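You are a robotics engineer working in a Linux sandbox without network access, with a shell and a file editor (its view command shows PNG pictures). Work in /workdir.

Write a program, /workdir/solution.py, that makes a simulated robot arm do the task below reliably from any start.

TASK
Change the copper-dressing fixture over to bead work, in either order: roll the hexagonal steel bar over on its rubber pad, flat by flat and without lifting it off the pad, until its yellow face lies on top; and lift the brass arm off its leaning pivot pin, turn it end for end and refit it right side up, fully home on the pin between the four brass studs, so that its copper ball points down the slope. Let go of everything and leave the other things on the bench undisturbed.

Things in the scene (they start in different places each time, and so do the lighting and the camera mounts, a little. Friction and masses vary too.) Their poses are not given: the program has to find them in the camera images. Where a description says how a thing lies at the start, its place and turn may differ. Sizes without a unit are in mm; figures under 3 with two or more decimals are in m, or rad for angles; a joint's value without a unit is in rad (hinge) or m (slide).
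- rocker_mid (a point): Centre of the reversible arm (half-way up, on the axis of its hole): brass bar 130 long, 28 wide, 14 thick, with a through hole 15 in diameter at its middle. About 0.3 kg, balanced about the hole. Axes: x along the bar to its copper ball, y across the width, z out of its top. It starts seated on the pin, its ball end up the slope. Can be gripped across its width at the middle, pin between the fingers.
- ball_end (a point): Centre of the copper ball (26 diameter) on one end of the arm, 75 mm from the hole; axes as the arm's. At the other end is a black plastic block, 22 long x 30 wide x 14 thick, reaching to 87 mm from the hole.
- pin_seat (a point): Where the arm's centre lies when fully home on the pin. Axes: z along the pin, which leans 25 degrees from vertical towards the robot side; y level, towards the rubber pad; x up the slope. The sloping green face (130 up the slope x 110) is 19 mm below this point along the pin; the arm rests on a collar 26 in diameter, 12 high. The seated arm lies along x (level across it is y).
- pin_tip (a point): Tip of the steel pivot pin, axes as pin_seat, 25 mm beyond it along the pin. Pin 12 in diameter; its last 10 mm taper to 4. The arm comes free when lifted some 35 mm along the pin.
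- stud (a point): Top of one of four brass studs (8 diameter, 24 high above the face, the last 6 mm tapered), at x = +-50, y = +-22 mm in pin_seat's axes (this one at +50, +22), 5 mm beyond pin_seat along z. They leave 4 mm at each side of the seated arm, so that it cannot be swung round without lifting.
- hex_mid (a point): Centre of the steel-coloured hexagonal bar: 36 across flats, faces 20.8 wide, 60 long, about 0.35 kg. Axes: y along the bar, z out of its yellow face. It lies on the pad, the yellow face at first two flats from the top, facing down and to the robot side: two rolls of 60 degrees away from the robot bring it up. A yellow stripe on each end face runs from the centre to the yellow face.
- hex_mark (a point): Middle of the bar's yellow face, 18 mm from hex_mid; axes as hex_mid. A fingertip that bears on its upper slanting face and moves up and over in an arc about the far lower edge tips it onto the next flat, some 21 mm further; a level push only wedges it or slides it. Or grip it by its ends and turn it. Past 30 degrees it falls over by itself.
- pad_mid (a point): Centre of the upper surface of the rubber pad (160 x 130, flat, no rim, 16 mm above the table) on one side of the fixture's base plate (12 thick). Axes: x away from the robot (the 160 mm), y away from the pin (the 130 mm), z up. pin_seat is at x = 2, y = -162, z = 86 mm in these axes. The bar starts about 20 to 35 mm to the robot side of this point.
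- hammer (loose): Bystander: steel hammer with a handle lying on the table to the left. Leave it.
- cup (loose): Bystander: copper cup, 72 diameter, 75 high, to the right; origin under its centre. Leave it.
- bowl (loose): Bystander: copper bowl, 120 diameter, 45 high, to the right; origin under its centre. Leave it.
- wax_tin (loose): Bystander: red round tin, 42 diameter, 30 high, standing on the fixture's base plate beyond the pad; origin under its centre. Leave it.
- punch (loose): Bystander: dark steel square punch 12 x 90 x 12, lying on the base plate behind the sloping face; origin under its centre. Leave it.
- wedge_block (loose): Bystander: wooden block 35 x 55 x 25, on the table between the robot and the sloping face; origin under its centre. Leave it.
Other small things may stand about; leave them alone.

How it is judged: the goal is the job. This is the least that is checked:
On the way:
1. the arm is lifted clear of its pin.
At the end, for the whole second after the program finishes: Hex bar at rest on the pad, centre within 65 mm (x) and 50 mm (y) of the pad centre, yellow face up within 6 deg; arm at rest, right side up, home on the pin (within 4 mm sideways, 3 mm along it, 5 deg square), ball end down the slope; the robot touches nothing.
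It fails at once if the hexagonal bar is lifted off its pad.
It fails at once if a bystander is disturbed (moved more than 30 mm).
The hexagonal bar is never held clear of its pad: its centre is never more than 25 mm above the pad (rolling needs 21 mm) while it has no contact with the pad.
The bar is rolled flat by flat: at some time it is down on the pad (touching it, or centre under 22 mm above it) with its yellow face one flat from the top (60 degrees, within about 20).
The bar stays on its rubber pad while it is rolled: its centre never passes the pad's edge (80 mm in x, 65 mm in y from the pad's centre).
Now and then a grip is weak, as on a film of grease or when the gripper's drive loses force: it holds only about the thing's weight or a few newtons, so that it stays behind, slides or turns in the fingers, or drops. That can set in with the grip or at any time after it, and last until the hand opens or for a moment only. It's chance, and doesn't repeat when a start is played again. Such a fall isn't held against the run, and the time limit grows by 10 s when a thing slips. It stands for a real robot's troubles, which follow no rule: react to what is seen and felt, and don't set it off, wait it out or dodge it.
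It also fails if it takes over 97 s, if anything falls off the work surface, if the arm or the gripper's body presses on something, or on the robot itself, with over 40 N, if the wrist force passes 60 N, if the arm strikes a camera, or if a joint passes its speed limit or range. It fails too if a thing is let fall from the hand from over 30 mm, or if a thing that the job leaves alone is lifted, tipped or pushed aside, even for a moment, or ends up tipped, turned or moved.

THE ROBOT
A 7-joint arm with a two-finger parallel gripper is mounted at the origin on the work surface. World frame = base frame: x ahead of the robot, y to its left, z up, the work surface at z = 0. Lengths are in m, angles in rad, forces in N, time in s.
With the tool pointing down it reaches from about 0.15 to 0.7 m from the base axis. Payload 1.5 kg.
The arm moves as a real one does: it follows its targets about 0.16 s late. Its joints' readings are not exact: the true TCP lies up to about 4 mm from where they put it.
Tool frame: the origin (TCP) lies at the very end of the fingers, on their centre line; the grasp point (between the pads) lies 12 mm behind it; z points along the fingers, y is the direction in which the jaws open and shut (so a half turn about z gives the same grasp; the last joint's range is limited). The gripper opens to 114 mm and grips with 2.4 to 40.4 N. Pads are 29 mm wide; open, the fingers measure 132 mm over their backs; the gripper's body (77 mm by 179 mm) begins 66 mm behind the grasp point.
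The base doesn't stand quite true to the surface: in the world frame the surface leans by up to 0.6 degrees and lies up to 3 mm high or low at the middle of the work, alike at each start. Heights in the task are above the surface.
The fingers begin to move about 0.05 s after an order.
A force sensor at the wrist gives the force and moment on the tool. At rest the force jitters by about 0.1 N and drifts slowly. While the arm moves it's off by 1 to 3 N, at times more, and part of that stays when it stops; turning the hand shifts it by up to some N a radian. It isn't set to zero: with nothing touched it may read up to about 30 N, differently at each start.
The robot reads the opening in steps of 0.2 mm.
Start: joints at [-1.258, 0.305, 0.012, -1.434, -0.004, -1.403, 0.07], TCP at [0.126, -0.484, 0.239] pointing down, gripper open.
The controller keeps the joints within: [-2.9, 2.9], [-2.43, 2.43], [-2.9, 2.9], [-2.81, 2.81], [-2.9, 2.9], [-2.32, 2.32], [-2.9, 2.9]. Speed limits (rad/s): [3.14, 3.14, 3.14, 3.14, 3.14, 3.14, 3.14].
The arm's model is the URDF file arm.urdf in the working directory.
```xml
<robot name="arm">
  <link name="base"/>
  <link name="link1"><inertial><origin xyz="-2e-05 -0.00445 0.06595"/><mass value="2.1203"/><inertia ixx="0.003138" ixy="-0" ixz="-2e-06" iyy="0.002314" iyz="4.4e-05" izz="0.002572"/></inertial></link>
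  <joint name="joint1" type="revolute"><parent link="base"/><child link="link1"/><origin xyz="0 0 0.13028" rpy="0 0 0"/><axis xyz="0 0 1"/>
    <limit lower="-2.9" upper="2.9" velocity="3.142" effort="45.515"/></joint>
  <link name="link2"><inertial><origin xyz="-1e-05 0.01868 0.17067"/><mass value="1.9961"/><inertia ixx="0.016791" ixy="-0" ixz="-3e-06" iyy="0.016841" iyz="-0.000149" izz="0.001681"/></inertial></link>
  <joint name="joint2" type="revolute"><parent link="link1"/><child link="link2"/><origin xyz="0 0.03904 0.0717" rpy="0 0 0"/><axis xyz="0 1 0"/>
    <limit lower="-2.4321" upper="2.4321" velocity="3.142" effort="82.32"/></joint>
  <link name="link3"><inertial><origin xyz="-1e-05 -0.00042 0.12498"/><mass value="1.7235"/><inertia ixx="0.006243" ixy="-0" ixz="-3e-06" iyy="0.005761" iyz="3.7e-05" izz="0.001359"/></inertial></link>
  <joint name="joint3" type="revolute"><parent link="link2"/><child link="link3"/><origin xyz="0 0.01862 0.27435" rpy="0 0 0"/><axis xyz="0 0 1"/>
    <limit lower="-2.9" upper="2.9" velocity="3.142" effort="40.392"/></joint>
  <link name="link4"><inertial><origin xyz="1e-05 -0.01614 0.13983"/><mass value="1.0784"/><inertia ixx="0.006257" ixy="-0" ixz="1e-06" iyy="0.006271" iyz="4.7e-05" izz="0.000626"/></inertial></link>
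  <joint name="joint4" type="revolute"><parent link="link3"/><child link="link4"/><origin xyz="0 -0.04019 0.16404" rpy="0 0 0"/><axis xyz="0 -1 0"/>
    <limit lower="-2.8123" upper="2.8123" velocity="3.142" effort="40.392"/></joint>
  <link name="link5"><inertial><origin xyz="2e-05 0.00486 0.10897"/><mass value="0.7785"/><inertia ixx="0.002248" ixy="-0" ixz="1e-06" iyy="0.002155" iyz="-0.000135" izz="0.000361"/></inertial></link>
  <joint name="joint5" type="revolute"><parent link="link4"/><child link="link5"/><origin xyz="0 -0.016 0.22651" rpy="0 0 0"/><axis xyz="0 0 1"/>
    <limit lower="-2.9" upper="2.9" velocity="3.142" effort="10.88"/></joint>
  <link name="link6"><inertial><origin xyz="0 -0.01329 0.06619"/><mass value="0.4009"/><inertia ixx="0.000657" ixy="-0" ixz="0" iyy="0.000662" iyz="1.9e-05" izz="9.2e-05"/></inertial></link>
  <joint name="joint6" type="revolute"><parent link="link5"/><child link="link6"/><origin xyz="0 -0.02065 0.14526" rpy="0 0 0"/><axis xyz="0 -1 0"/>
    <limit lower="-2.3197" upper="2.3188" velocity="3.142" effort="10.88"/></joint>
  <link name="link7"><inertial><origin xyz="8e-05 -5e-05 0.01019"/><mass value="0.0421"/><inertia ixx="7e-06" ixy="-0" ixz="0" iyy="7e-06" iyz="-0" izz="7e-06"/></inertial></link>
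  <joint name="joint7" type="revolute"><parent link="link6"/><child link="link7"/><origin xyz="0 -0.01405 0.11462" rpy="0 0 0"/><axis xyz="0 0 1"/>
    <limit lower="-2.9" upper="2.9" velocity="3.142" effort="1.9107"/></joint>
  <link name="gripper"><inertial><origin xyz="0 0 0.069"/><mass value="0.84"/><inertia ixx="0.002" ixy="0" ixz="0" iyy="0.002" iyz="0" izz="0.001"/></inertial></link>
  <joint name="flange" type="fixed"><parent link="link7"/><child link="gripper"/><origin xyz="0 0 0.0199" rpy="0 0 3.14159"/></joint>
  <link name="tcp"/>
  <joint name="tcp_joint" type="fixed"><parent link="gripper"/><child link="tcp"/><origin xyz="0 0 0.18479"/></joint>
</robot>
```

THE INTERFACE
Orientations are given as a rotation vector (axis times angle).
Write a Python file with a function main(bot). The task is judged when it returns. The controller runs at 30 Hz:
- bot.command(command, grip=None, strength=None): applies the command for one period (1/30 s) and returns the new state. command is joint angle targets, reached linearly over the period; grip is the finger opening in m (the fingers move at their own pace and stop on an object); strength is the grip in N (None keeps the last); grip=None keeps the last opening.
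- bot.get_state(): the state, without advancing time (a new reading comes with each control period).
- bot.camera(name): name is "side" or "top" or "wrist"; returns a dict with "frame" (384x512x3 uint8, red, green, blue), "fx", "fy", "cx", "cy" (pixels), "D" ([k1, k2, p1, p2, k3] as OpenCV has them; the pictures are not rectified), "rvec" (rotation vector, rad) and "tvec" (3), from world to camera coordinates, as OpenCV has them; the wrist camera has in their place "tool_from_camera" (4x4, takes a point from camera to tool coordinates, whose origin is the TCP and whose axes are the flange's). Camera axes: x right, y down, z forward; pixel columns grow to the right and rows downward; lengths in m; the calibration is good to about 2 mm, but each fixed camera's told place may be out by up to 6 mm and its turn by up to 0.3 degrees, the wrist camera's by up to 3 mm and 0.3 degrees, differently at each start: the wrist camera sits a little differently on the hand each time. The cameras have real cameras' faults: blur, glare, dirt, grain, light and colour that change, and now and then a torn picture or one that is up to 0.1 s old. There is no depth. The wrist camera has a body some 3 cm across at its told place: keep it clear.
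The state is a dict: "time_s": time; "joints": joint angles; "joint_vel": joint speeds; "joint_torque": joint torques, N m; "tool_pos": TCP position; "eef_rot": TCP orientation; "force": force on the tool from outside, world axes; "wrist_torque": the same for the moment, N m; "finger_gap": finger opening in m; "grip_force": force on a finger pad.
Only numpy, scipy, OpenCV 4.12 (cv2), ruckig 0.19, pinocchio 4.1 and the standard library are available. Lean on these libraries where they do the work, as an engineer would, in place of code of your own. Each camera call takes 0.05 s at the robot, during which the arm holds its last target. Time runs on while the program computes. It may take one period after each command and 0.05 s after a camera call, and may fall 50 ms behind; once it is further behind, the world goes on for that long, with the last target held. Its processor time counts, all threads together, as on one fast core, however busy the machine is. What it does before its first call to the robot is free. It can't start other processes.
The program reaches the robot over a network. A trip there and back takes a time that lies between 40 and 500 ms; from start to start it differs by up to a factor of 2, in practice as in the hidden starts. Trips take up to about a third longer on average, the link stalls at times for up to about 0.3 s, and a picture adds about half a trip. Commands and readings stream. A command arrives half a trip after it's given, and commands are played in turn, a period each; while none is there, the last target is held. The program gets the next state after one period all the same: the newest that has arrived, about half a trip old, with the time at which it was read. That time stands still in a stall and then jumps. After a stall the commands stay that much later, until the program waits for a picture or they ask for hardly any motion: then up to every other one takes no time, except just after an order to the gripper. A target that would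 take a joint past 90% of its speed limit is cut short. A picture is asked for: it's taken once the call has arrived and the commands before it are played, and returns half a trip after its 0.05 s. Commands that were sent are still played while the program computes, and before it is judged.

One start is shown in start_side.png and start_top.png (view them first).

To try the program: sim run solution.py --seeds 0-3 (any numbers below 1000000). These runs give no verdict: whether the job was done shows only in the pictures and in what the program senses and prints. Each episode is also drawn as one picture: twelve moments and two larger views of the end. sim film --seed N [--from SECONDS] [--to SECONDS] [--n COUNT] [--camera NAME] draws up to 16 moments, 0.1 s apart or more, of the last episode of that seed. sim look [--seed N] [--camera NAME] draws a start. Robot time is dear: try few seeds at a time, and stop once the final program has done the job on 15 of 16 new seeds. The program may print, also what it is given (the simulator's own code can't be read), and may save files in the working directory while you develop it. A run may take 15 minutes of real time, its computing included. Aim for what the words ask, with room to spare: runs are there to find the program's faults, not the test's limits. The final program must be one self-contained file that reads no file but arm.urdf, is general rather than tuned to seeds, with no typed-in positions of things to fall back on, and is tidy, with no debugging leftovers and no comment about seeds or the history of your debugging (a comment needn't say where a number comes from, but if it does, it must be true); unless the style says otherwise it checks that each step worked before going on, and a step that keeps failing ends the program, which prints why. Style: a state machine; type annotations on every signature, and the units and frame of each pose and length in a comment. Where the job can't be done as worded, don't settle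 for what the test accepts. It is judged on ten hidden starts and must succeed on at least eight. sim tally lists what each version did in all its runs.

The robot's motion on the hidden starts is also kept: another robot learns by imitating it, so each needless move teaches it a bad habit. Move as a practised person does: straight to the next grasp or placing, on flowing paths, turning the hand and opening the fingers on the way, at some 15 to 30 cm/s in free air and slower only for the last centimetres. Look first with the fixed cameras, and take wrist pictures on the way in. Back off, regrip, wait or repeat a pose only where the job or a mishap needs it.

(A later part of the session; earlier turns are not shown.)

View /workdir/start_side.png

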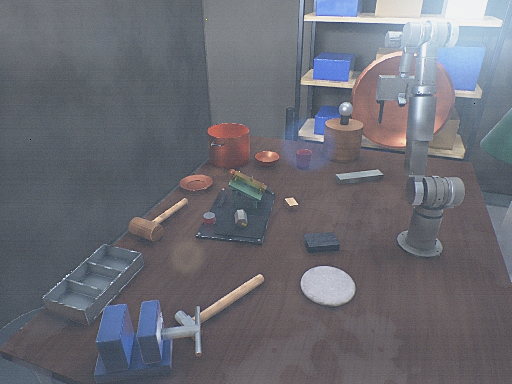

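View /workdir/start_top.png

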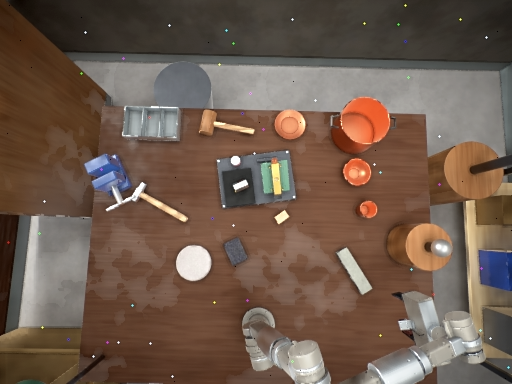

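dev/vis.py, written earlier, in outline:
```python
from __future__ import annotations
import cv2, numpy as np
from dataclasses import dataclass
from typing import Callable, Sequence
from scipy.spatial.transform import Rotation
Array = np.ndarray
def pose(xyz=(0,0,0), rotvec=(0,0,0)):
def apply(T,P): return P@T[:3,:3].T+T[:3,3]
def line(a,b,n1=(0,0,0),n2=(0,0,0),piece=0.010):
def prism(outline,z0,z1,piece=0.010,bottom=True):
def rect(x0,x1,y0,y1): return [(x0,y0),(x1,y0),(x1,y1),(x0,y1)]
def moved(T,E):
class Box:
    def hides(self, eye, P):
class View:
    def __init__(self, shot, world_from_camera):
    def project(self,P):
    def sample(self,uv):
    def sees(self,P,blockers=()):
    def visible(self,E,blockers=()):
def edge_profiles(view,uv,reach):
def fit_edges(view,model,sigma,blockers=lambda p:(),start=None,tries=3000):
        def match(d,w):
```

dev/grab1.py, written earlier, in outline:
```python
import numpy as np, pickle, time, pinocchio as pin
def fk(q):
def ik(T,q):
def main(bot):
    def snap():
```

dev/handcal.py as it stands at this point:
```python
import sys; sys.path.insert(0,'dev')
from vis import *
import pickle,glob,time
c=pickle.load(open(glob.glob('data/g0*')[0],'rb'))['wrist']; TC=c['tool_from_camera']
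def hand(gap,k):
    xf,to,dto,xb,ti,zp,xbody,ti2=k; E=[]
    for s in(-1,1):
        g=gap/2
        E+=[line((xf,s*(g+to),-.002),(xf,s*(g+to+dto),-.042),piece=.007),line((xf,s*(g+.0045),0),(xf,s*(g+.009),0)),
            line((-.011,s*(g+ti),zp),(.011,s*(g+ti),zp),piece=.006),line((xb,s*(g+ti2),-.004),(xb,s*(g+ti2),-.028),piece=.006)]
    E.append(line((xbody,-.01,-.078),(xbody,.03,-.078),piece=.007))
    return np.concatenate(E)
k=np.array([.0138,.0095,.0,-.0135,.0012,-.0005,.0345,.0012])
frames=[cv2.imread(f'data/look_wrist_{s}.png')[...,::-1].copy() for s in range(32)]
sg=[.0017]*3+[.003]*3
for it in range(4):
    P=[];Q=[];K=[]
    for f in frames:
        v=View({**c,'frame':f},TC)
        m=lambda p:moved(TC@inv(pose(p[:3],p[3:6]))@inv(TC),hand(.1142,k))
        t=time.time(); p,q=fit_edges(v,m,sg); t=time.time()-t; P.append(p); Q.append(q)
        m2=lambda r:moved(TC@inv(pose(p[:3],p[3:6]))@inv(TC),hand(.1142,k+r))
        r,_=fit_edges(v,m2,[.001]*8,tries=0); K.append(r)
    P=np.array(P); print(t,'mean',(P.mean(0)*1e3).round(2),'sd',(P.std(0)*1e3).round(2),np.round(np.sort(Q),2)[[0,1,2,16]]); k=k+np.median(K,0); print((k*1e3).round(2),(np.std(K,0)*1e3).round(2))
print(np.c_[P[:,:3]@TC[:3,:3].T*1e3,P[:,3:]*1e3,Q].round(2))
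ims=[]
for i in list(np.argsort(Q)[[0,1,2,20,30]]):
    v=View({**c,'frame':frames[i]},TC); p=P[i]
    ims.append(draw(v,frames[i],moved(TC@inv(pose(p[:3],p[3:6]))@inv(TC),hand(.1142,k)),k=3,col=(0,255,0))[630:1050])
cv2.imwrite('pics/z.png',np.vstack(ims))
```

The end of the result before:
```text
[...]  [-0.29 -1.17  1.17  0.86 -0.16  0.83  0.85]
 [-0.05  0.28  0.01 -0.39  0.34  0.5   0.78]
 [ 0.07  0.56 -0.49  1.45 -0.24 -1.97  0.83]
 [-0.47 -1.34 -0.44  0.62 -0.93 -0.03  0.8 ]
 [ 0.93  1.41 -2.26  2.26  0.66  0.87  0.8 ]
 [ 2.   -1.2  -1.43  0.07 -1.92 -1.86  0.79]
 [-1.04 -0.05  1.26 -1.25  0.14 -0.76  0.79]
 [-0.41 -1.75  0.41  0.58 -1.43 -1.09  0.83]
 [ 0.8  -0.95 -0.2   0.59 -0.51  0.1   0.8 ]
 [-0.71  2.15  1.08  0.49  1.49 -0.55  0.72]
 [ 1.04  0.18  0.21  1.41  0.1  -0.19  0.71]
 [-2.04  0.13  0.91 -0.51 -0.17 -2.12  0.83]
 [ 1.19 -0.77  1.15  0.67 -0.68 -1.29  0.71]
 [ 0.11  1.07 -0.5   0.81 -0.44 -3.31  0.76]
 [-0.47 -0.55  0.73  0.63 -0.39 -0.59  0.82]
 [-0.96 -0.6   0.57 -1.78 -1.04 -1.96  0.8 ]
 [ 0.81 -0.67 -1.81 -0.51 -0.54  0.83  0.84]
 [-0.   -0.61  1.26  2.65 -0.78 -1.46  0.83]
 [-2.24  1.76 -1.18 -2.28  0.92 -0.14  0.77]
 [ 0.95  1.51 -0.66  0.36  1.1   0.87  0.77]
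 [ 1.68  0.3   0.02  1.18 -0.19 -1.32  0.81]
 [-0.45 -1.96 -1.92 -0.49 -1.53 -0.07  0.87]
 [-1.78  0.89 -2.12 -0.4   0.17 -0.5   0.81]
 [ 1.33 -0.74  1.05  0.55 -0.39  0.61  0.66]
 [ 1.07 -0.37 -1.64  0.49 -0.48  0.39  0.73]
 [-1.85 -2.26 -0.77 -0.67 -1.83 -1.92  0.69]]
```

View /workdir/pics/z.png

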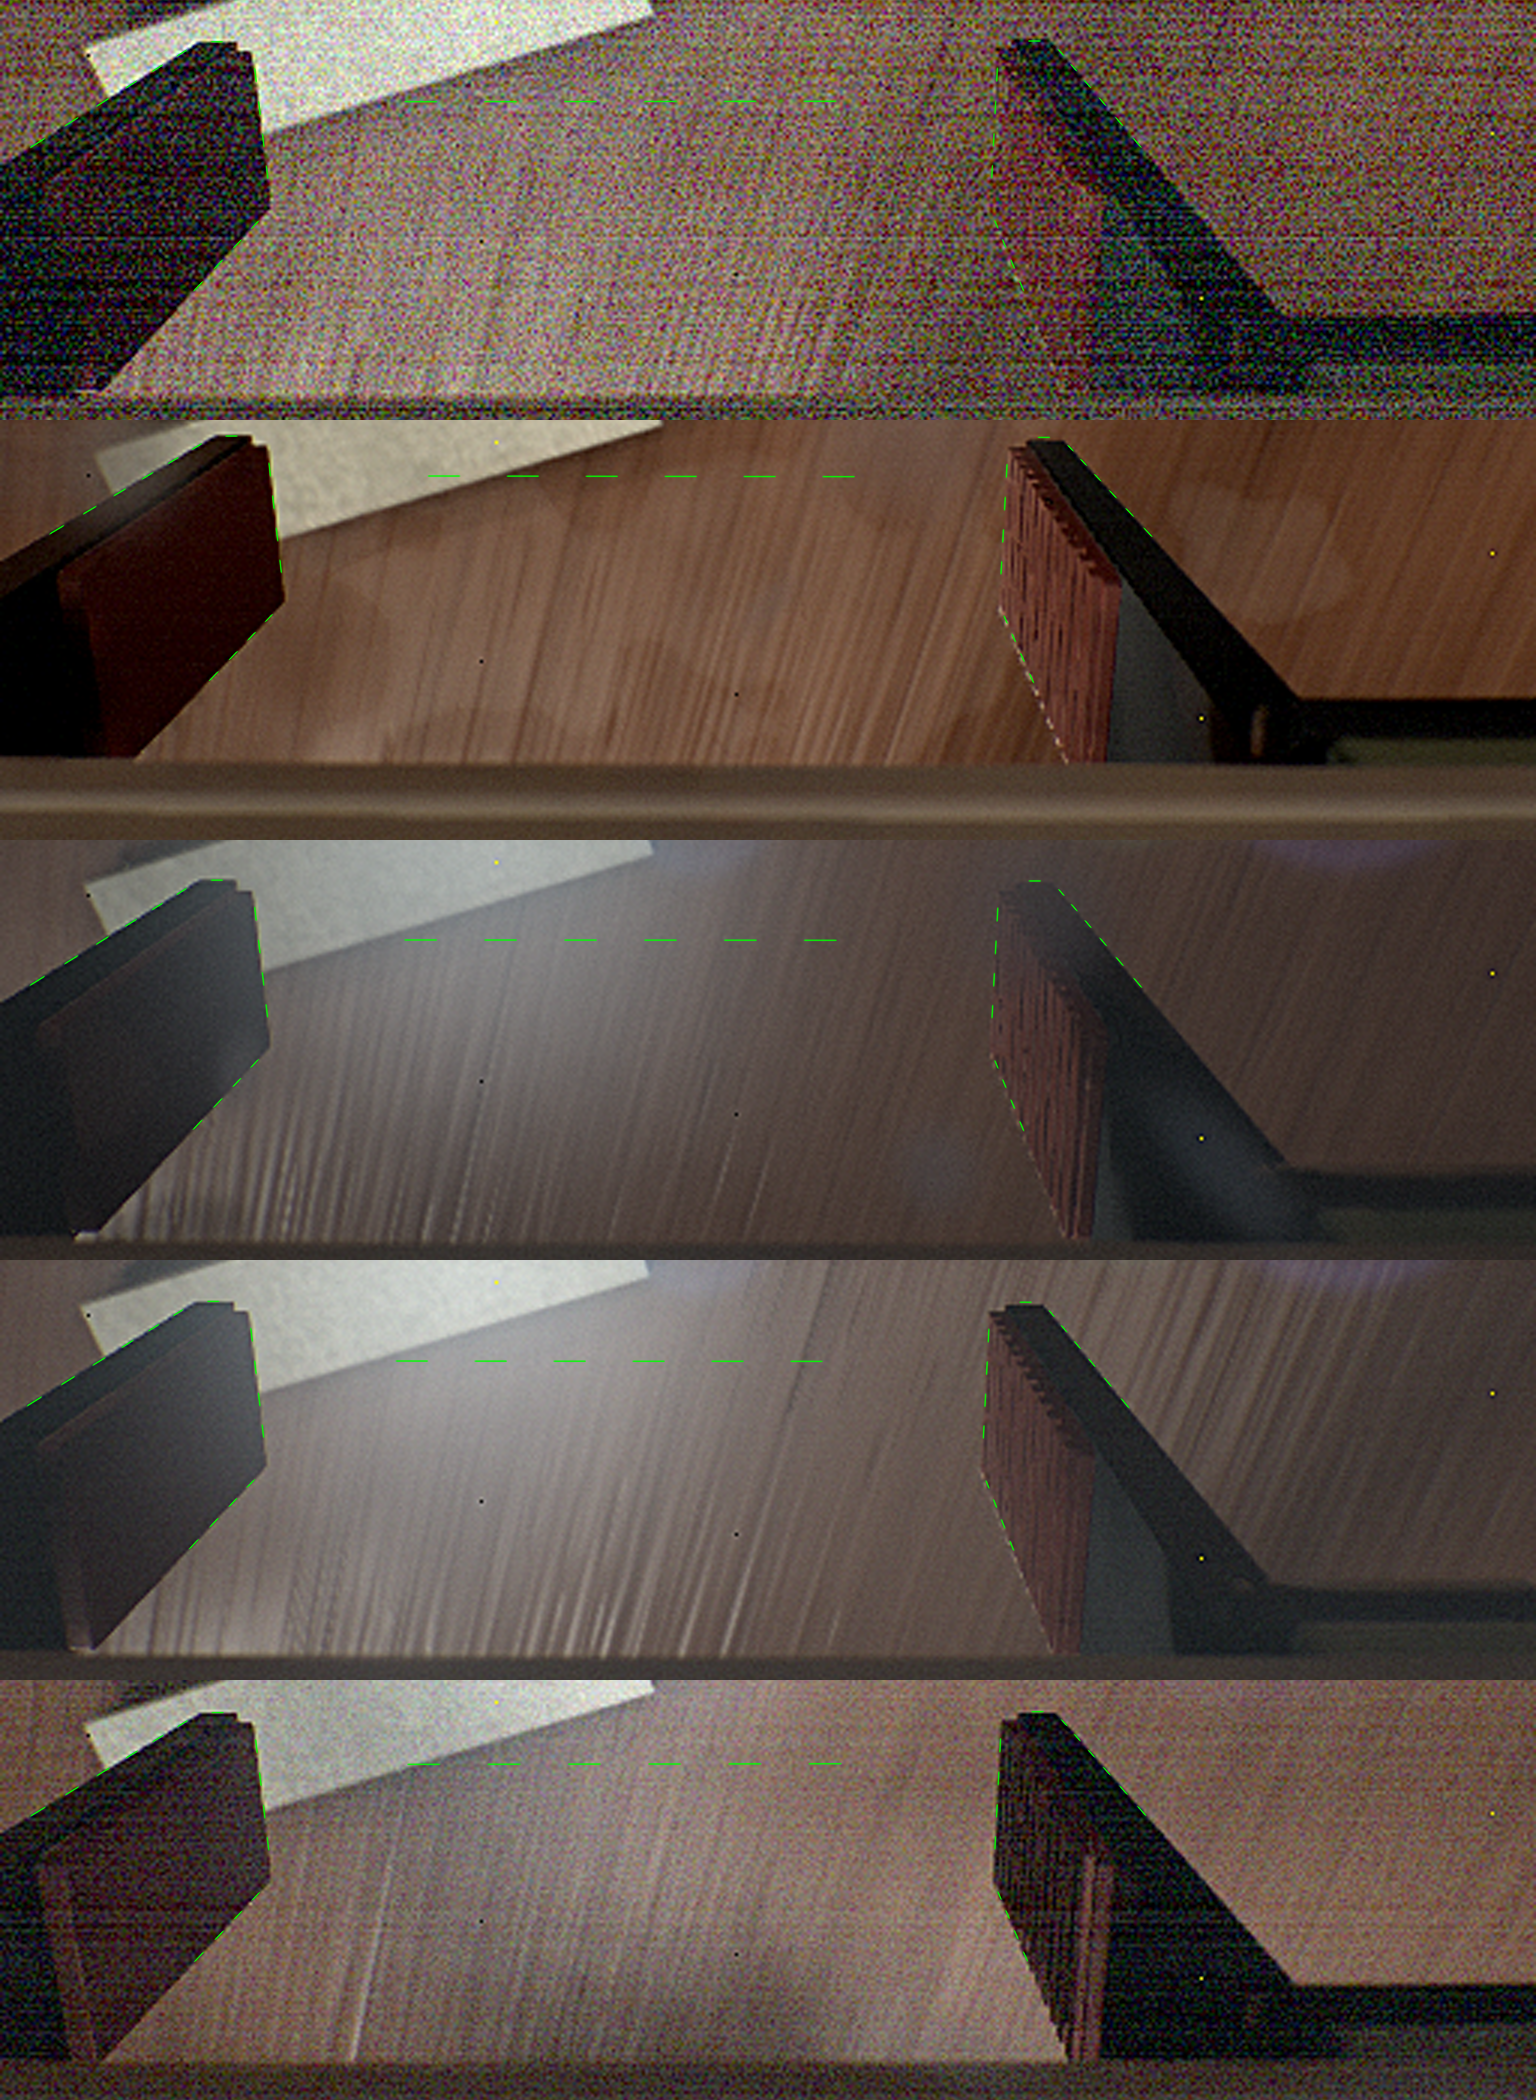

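```bash
cd /workdir; sed -i '/E.append(line((xbody/d; s/k=np.array(\[.0138.*/k=np.array([.0137,.0094,.001,-.014,.0011,-.0004,.0345,.0007])/' dev/handcal.py; python dev/handcal.py | head -8
cat > dev/fix.py <<'E'
import sys; sys.path.insert(0,'dev')
from vis import *
import pickle,glob,time
from grab1 import fk
def fingers(gap):
    E=[]
    for s in(-1,1):
        g=gap/2
        E+=[line((.0137,s*(g+.0094),-.002),(.0137,s*(g+.0104),-.042),piece=.007),line((.0137,s*(g+.0045),0),(.0137,s*(g+.009),0)),
            line((-.011,s*(g+.0011),-.0004),(.011,s*(g+.0011),-.0004),piece=.006),line((-.014,s*(g+.0007),-.004),(-.014,s*(g+.0007),-.028),piece=.006)]
    return np.concatenate(E)
def wview(c,mount):
    T=fk(c['state']['joints']); v=View(c,T@mount); g=c['state']['finger_gap']/2
    v.blockers=[Box(T,(-.016,g-.001,-.09),(.016,g+.012,.001)),Box(T,(-.016,-g-.012,-.09),(.016,-g+.001,.001)),Box(T,(-.1,-.2,-.2),(.008,.2,-.078)),Box(T,(-.016,g,-.09),(.016,g+.06,-.058))]
    return v
SEAT=pose((.002,-.162,.086),(0,np.radians(-25),0))
if __name__=="__main__":
  ims=[]
  for f in sorted(glob.glob('data/g1*'))[:4:3]:
    d=pickle.load(open(f,'rb')); c=d['pics'][0]; TC=c['tool_from_camera']
    p,q=fit_edges(View(c,TC),lambda p:moved(TC@inv(pose(p[:3],p[3:6]))@inv(TC),fingers(c['state']['finger_gap'])),[.0017]*3+[.003]*3)
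    mount=TC@pose(p[:3],p[3:6]); print('mount',p.round(4),q)
    E=np.concatenate([moved(SEAT,np.concatenate([prism(rect(-.065,.065,-.055,.055),-.029,-.019,bottom=False),prism(rect(-.065,.065,-.014,.014),-.007,.007)])),prism(rect(-.08,.08,-.065,.065),-.004,0,bottom=False)])
    row=[]
    for i in (1,4,5):
        c=d['pics'][i]; v=wview(c,mount)
        bl=lambda p:[Box(d['pad']@pose(p[:3],p[3:])@SEAT,(-.065,-.014,-.007),(.065,.014,.007))]
        m=lambda p:moved(d['pad']@pose(p[:3],p[3:]),E)
        p,q=fit_edges(v,m,[.008,.008,.004,.008,.008,.04],bl); pad=d['pad']@pose(p[:3],p[3:]); print(i,(p*1e3).round(1),q)
        if i==5: row.append(draw(v,c['frame'],m(p),bl(p)))
        if i==4:
            xs=np.arange(.2,-.184,-.0005);ys=np.arange(.15,-.3,-.0005); X,Y=np.meshgrid(xs,ys,indexing='ij')
            o=v.sample(v.project(apply(pad,np.stack([X,Y,0*X-.004],-1))))[...,::-1].astype(np.uint8).copy()
            for k in range(0,900,40): cv2.putText(o,str(int(round(ys[k]*1e3))),(k,12),0,.35,(0,255,0)); cv2.line(o,(k,15),(k,768),(0,90,0))
            for k in range(0,768,40): cv2.putText(o,str(int(round(xs[k]*1e3))),(0,k),0,.35,(0,255,0)); cv2.line(o,(15,k),(900,k),(0,90,0))
            row.append(o[:768])
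    ims.append(np.hstack(row))
  cv2.imwrite('pics/z.png',np.vstack(ims))
E
python dev/fix.py
```

View /workdir/pics/z.png

```text
0.014621496200561523 mean [-0.22  0.04 -0.22  0.05 -0.37 -0.63] sd [1.1  1.25 1.15 0.61 0.81 1.18] [0.76 0.82 0.83 0.92]
[ 13.67   9.41   1.02 -14.03   1.11  -0.32  34.5    0.72] [0.05 0.1  0.06 0.19 0.09 0.13 0.   0.26]
0.016966819763183594 mean [-0.21  0.04 -0.19  0.02 -0.37 -0.61] sd [1.1  1.25 1.15 0.61 0.81 1.18] [0.76 0.83 0.83 0.92]
[ 13.67   9.4    1.03 -14.06   1.12  -0.24  34.5    0.76] [0.06 0.1  0.06 0.18 0.09 0.13 0.   0.26]
0.015485763549804688 mean [-0.21  0.04 -0.16  0.01 -0.35 -0.57] sd [1.1  1.25 1.15 0.61 0.81 1.19] [0.76 0.83 0.83 0.92]
[ 13.66   9.41   1.03 -14.09   1.14  -0.17  34.5    0.77] [0.06 0.11 0.06 0.18 0.09 0.13 0.   0.26]
0.015577554702758789 mean [-0.21  0.04 -0.13  0.   -0.34 -0.55] sd [1.09 1.25 1.15 0.62 0.81 1.18] [0.76 0.83 0.83 0.92]
[ 13.65   9.41   1.02 -14.12   1.16  -0.1   34.5    0.78] [0.06 0.1  0.06 0.18 0.09 0.13 0.   0.26]
mount [-0.0005  0.0003  0.001   0.0001 -0.0001  0.0001] 0.9224198178216831
1 [-17.8  -0.7  -4.3  -9.9   2.8  87.1] 0.7797519705210111
4 [-16.6  -1.5  -3.1  -5.6   1.3  87.3] 0.7417727892520521
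5 [-17.6  -0.9  -3.7  -9.2   4.   88.4] 0.7360414288196793
mount [ 0.0015 -0.0008 -0.0003  0.0004  0.0006 -0.0007] 0.8933981270156255
1 [  1.  -10.7  -5.7  -5.   -1.2  -9.8] 0.7192209301188653
4 [  2.8 -11.9  -3.9  -4.9  -1.9 -11. ] 0.702664416334573
5 [ 1.9 -9.6 -6.   3.3  1.  -9.3] 0.7874035150715168
```

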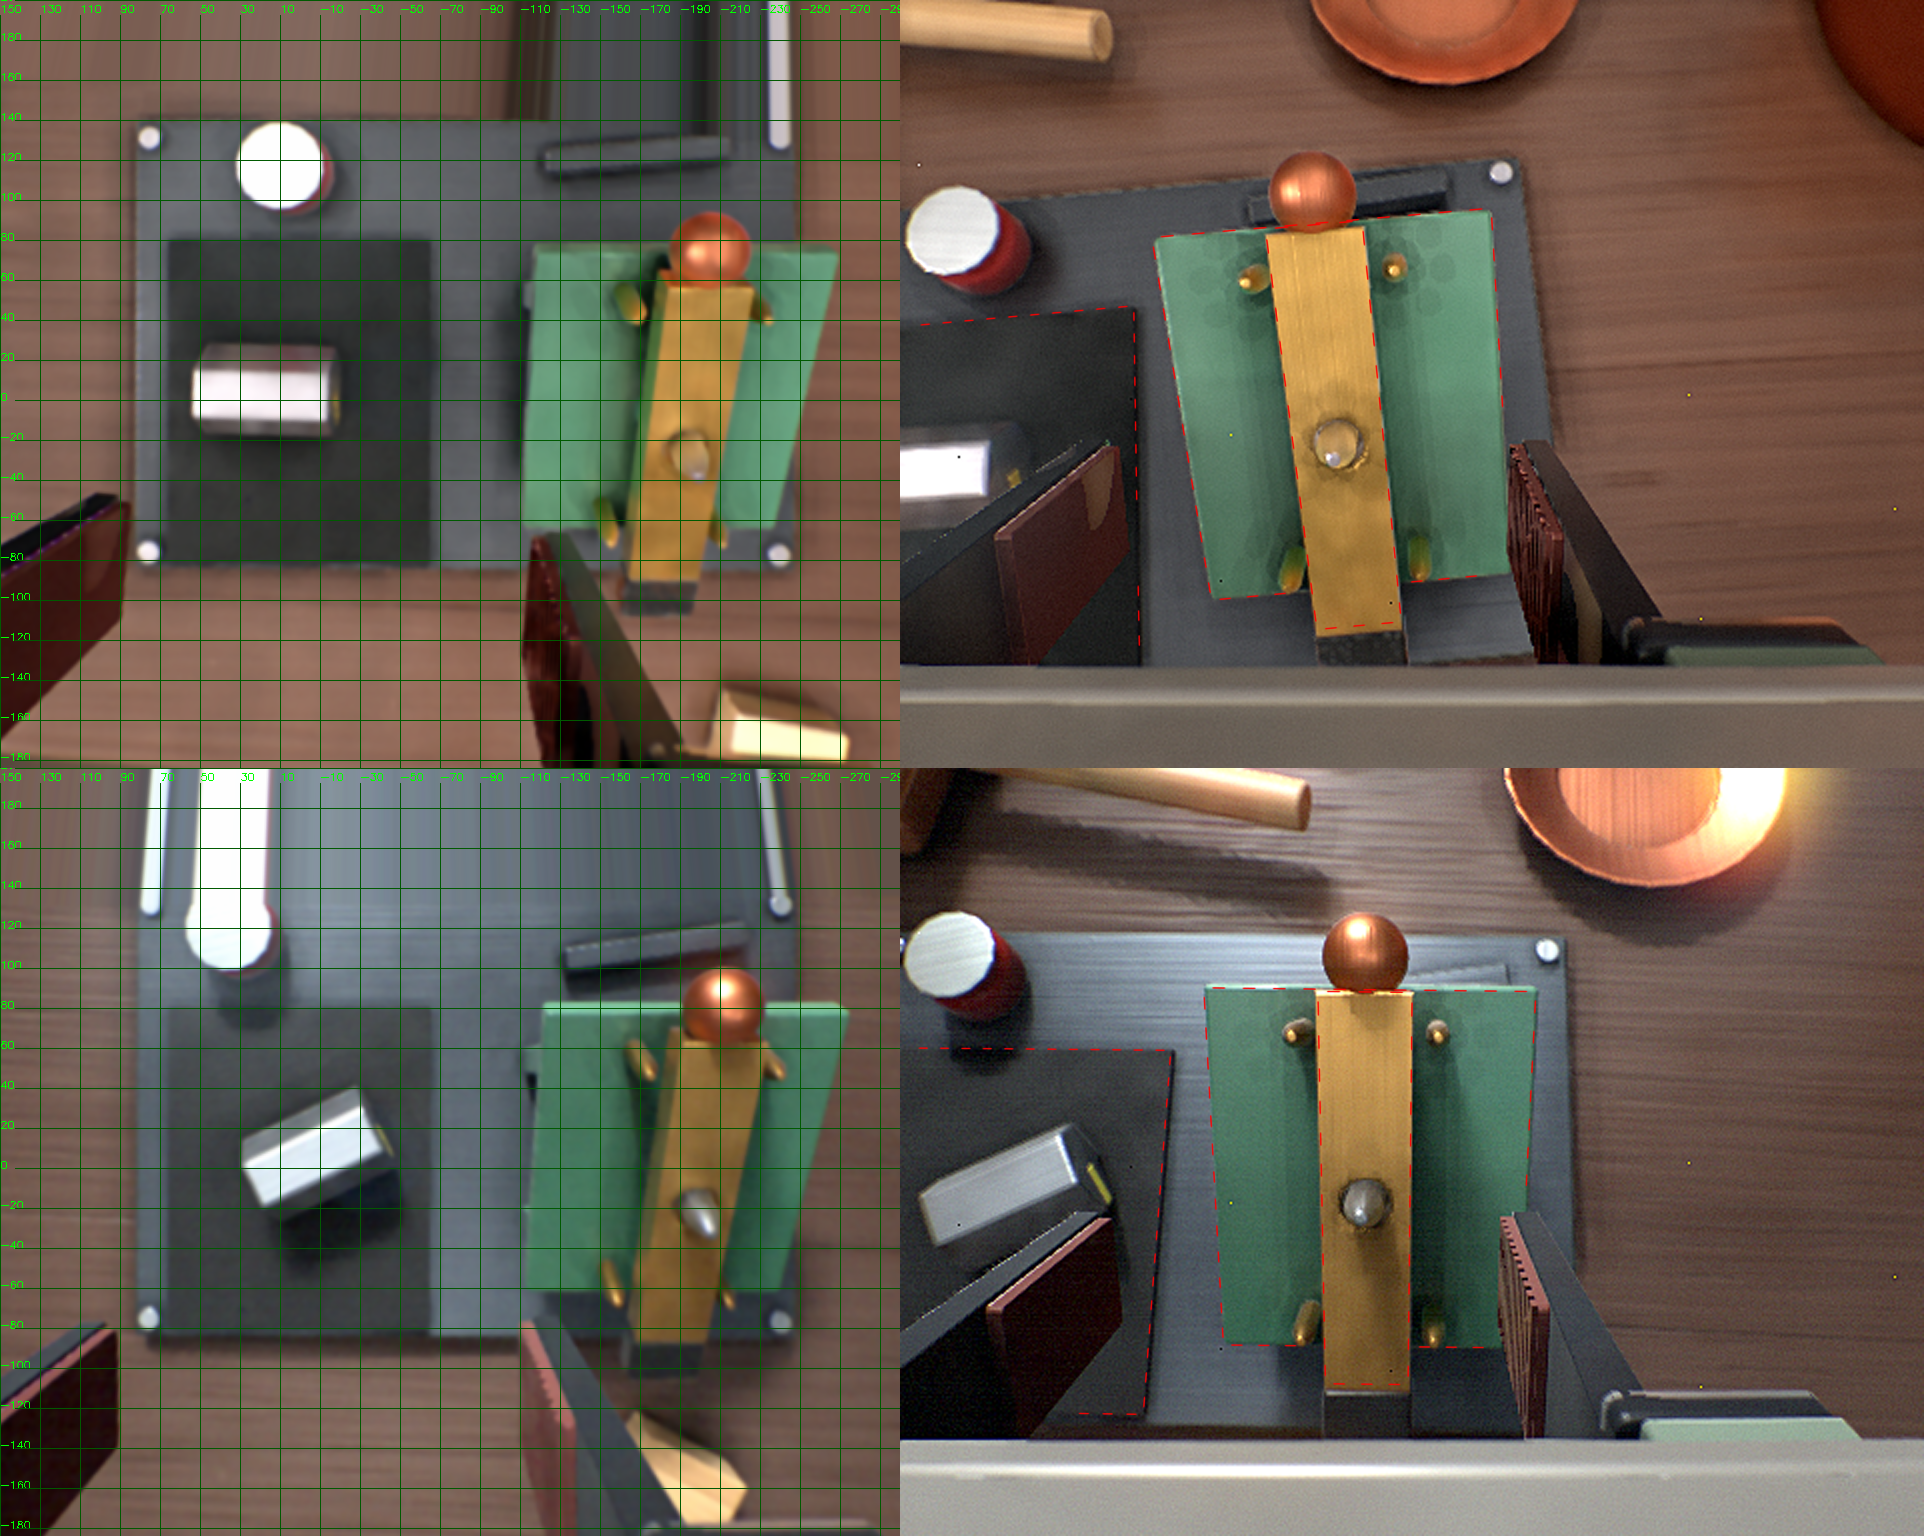

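```bash
cd /workdir; cat > dev/fix2.py <<'E'
from fix import *
F0=np.concatenate([moved(SEAT,prism(rect(-.065,.065,-.055,.055),-.029,-.019,bottom=False)),prism(rect(-.08,.08,-.065,.065),-.004,0,bottom=False)])
R=[];ims=[]
for f in sorted(glob.glob('data/g1*')):
    d=pickle.load(open(f,'rb')); c=d['pics'][0]; TC=c['tool_from_camera']
    p,q=fit_edges(View(c,TC),lambda p:moved(TC@inv(pose(p[:3],p[3:6]))@inv(TC),fingers(c['state']['finger_gap'])),[.0017]*3+[.003]*3)
    mount=TC@pose(p[:3],p[3:6]); print('mount',p.round(4),q)
    for i in (1,2,3,4,5,6):
        c=d['pics'][i]; v=wview(c,mount)
        bl=lambda p:[Box(d['pad']@pose(p[:3],p[3:6])@SEAT,(-.087,-.015,-.007),(.087,.015,.007)),Box(d['pad']@pose(p[:3],p[3:6])@SEAT,(-.065,-.055,-.029),(.065,.055,-.019))]
        PL=prism(rect(-.083,.140,-.247,.082),-.016,-.004,.02,bottom=False)
        m=lambda p:moved(d['pad']@pose(p[:3],p[3:6]),np.concatenate([F0,PL]))
        p,q=fit_edges(v,m,[.008,.008,.004,.008,.008,.04],bl); pad=d['pad']@pose(p[:3],p[3:])
        def m2(r):
            P=PL.copy(); P[:,:2,0]+=np.interp(PL[:,:2,0],[-.083,.14],r[6:8]); P[:,:2,1]+=np.interp(PL[:,:2,1],[-.247,.082],r[8:10])
            return moved(d['pad']@pose(r[:3],r[3:6]),np.concatenate([F0,P]))
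        r,q2=fit_edges(v,m2,[.008,.008,.004,.008,.008,.04]+[.003]*4,bl,start=np.r_[p,0,0,0,0],tries=0); R.append(r[6:])
        print(i,(p*1e3).round(1),round(q,2),(r[6:]*1e3).round(1))
        if i in(2,6): ims.append(draw(v,c['frame'],m(p),bl(p)))
print(np.median(R,0))
cv2.imwrite('pics/z.png',np.vstack([np.hstack(ims[0:2]),np.hstack(ims[6:8])]))
E
python dev/fix2.py
```

View /workdir/pics/z.png

```text
mount [-0.0005  0.0003  0.001   0.0001 -0.0001  0.0001] 0.9224198178216831
1 [-18.   -0.6  -3.9  -7.    8.3  86.9] 0.79 [-1.4 -0.1  0.2  0.8]
2 [-16.4  -0.8  -2.7   1.6  11.   90.2] 0.83 [ 0.  -1.5  0.   0.9]
3 [-14.3  -1.2  -2.5  -5.9   7.7  87.1] 0.7 [-1.7 -0.  -0.   0.7]
4 [-16.5  -1.3  -3.3  -8.    5.   86.2] 0.78 [-0.7 -0.  -0.   0.6]
5 [-11.9  -0.1  -6.1 -14.8  -1.2  59.1] 0.55 [-1.   3.7  1.3 -0. ]
6 [-15.9   0.2  -4.4 -12.3   7.   75.8] 0.8 [-0.9 -2.2  0.   1.2]
mount [-0.0013 -0.0014  0.0007  0.0007 -0.0008  0.0005] 0.8834276035633615
1 [-8.6 -3.6 -3.2 -5.9  9.2 18.4] 0.75 [-0.4  0.7 -0.1  0.5]
2 [-7.3 -4.8 -2.6 -1.3  5.8 20.8] 0.65 [ 0.  -0.9 -0.  -0.3]
3 [-7.2 -4.8 -3.1  2.2 -4.8  9.2] 0.7 [-1.7 -0.7 -0.   1.1]
4 [-7.7 -5.6 -2.2 10.6  9.8 18.1] 0.7 [ 0.2  1.2 -1.3  0. ]
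5 [-8.6 -4.2 -3.  -3.8 10.5 19.4] 0.82 [-0.  -0.2 -1.3 -0. ]
6 [ -7.4  -4.2  -3.8 -10.1  11.3   9. ] 0.78 [-1.2 -1.4 -0.1 -1.2]
mount [-0.0008 -0.0014 -0.0013  0.0004 -0.0016 -0.0025] 0.9340917440696415
1 [-12.3  -2.8  -3.9  -8.7   4.3  48.6] 0.66 [-0.2  0.2 -0.1  0.3]
2 [-11.4  -3.5  -2.2  -3.9  -0.1  50.6] 0.66 [0.  0.2 0.  0.3]
3 [ 7.  -2.9 -3.5  7.4 12.4 50. ] 0.46 [-0.7  0.  -0.   0.2]
4 [-10.2  -3.5  -3.5 -15.3  -1.1  46.1] 0.61 [0.6 0.1 0.4 0.4]
5 [-11.   -3.9  -6.  -17.2   2.1  45.3] 0.57 [-0.  -0.   0.8 -0. ]
6 [-10.8  -2.2  -4.6  -6.3   1.3  43.3] 0.6 [-1.7 -1.1 -0.3 -0.6]
mount [ 0.0015 -0.0008 -0.0003  0.0004  0.0006 -0.0007] 0.8933981270156255
1 [  1.3 -10.6  -5.4  -6.1  -3.1 -10.4] 0.74 [-1.2  0.8 -0.4  0. ]
2 [  2.9 -12.5  -3.2  -5.2   7.3  -8.7] 0.8 [ 0.  -0.2  0.  -0.6]
3 [  3.5  -8.5  -3.3  -8.8   4.1 -11.8] 0.59 [-1.4  0.1 -0.  -1. ]
4 [  3.1 -11.9  -4.7  -6.5  -0.1 -13. ] 0.72 [-1.4  0.  -0.3 -0.5]
5 [  1.4 -10.4  -4.2   2.9   0.4 -10.2] 0.75 [-1.6 -0.1 -1.4 -0. ]
6 [  2.6  -9.9  -5.3  -8.8  -3.4 -16.7] 0.75 [-2.3  0.3  0.2  0.2]
[-7.98936658e-04 -5.34866262e-06 -5.48701383e-08  1.30363810e-04]
```

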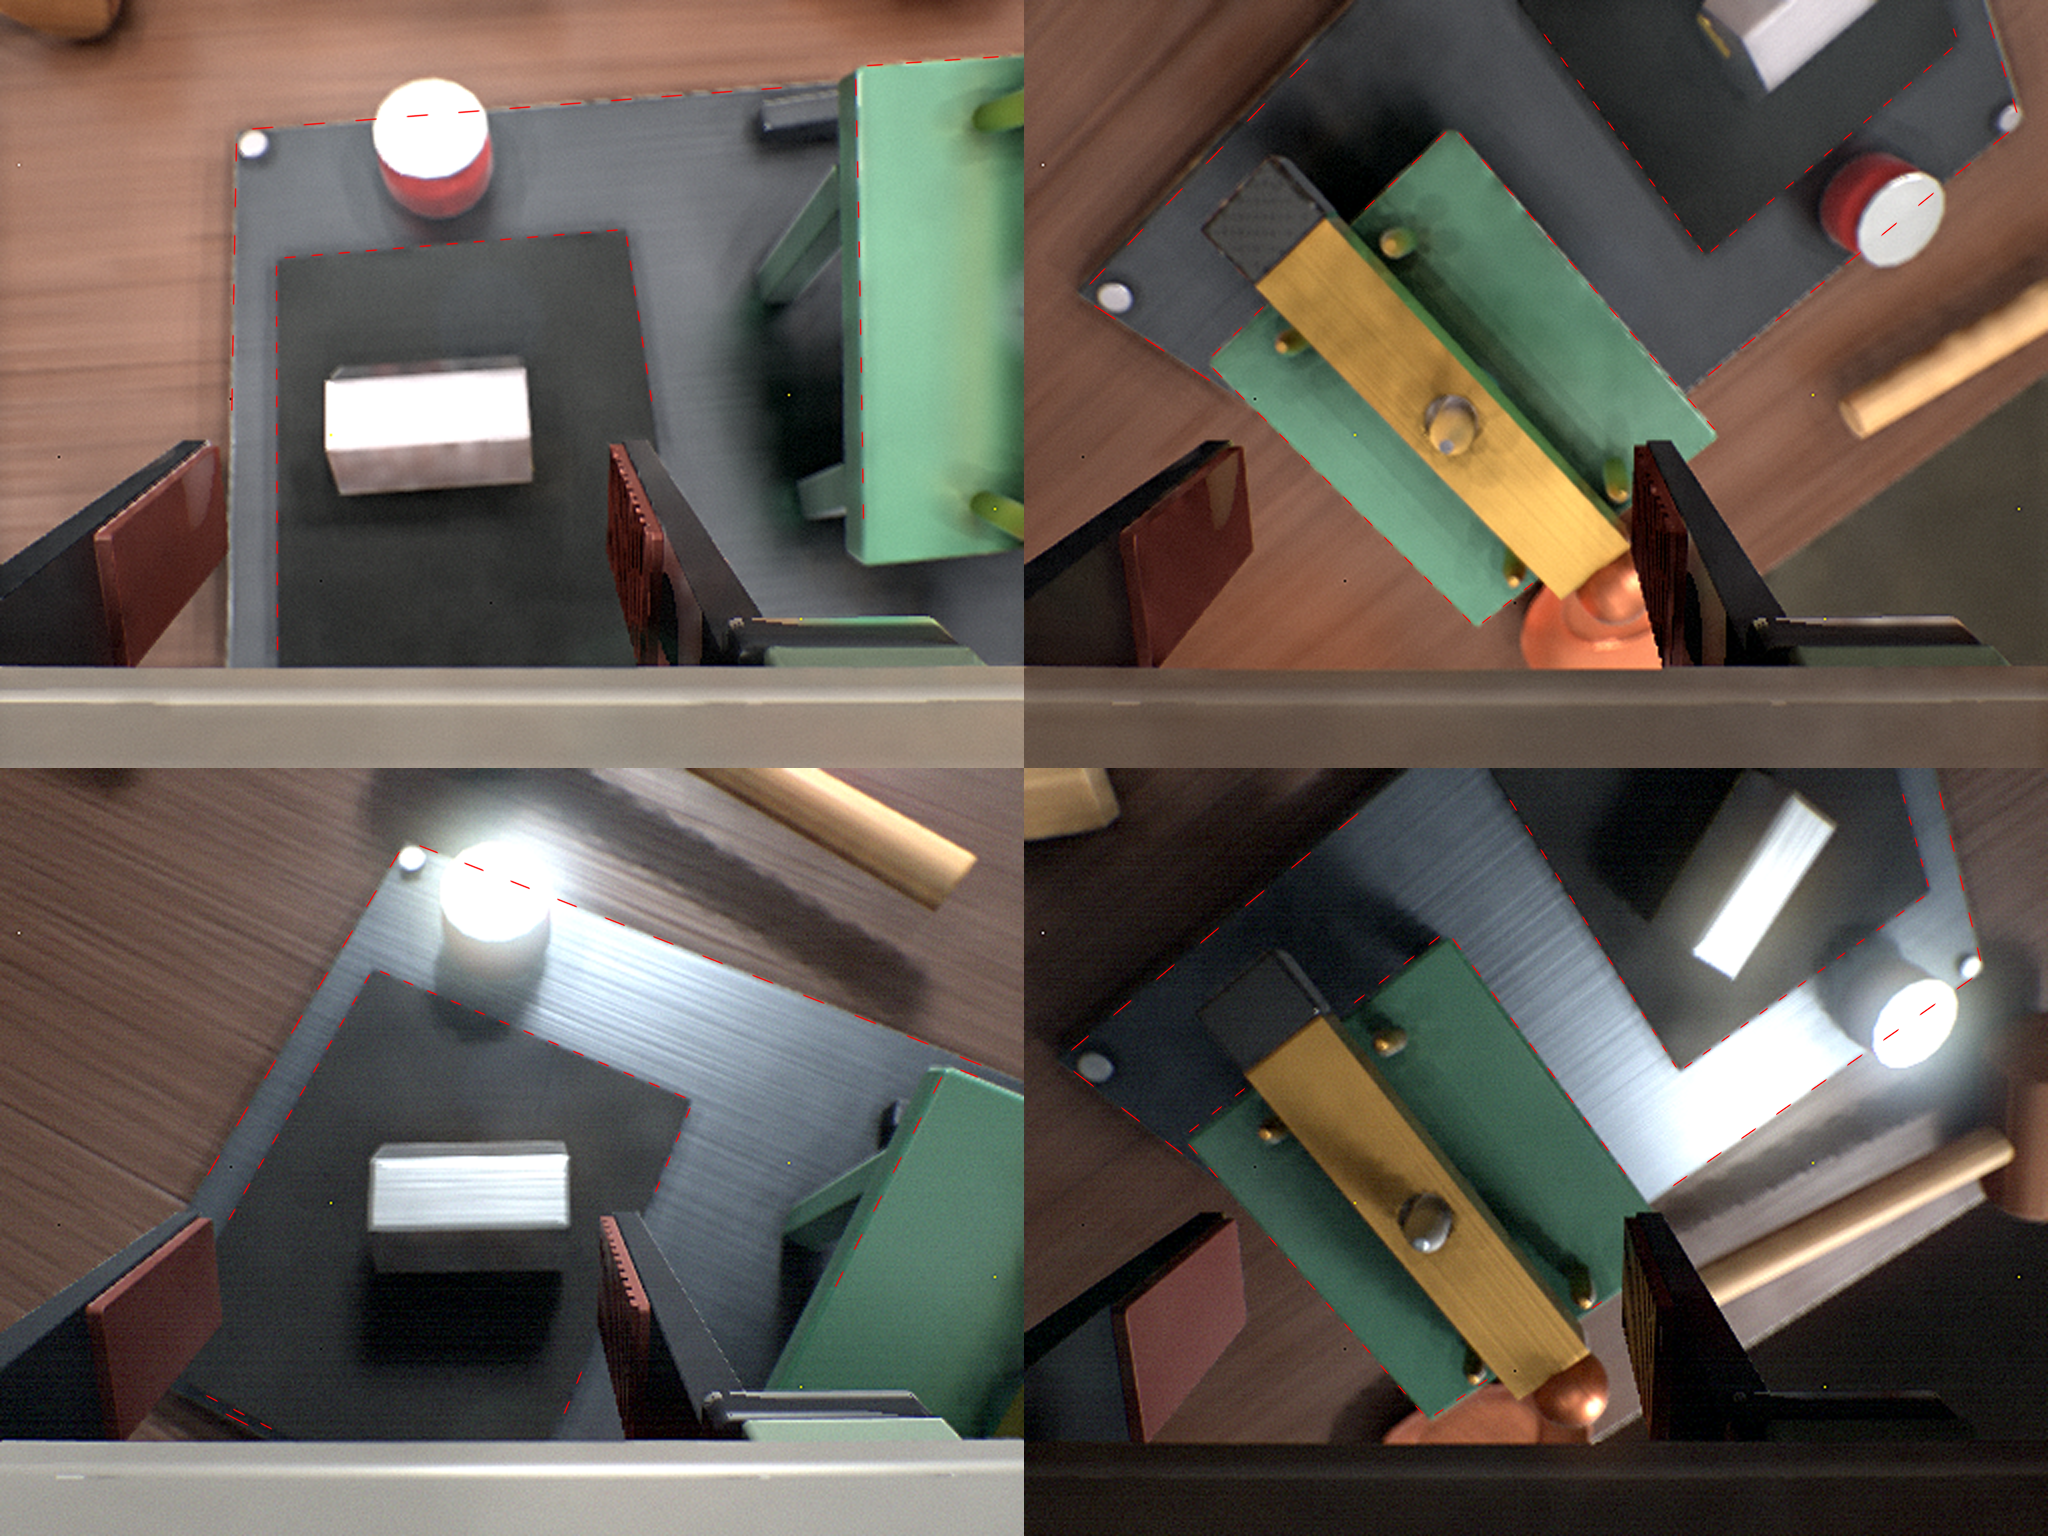

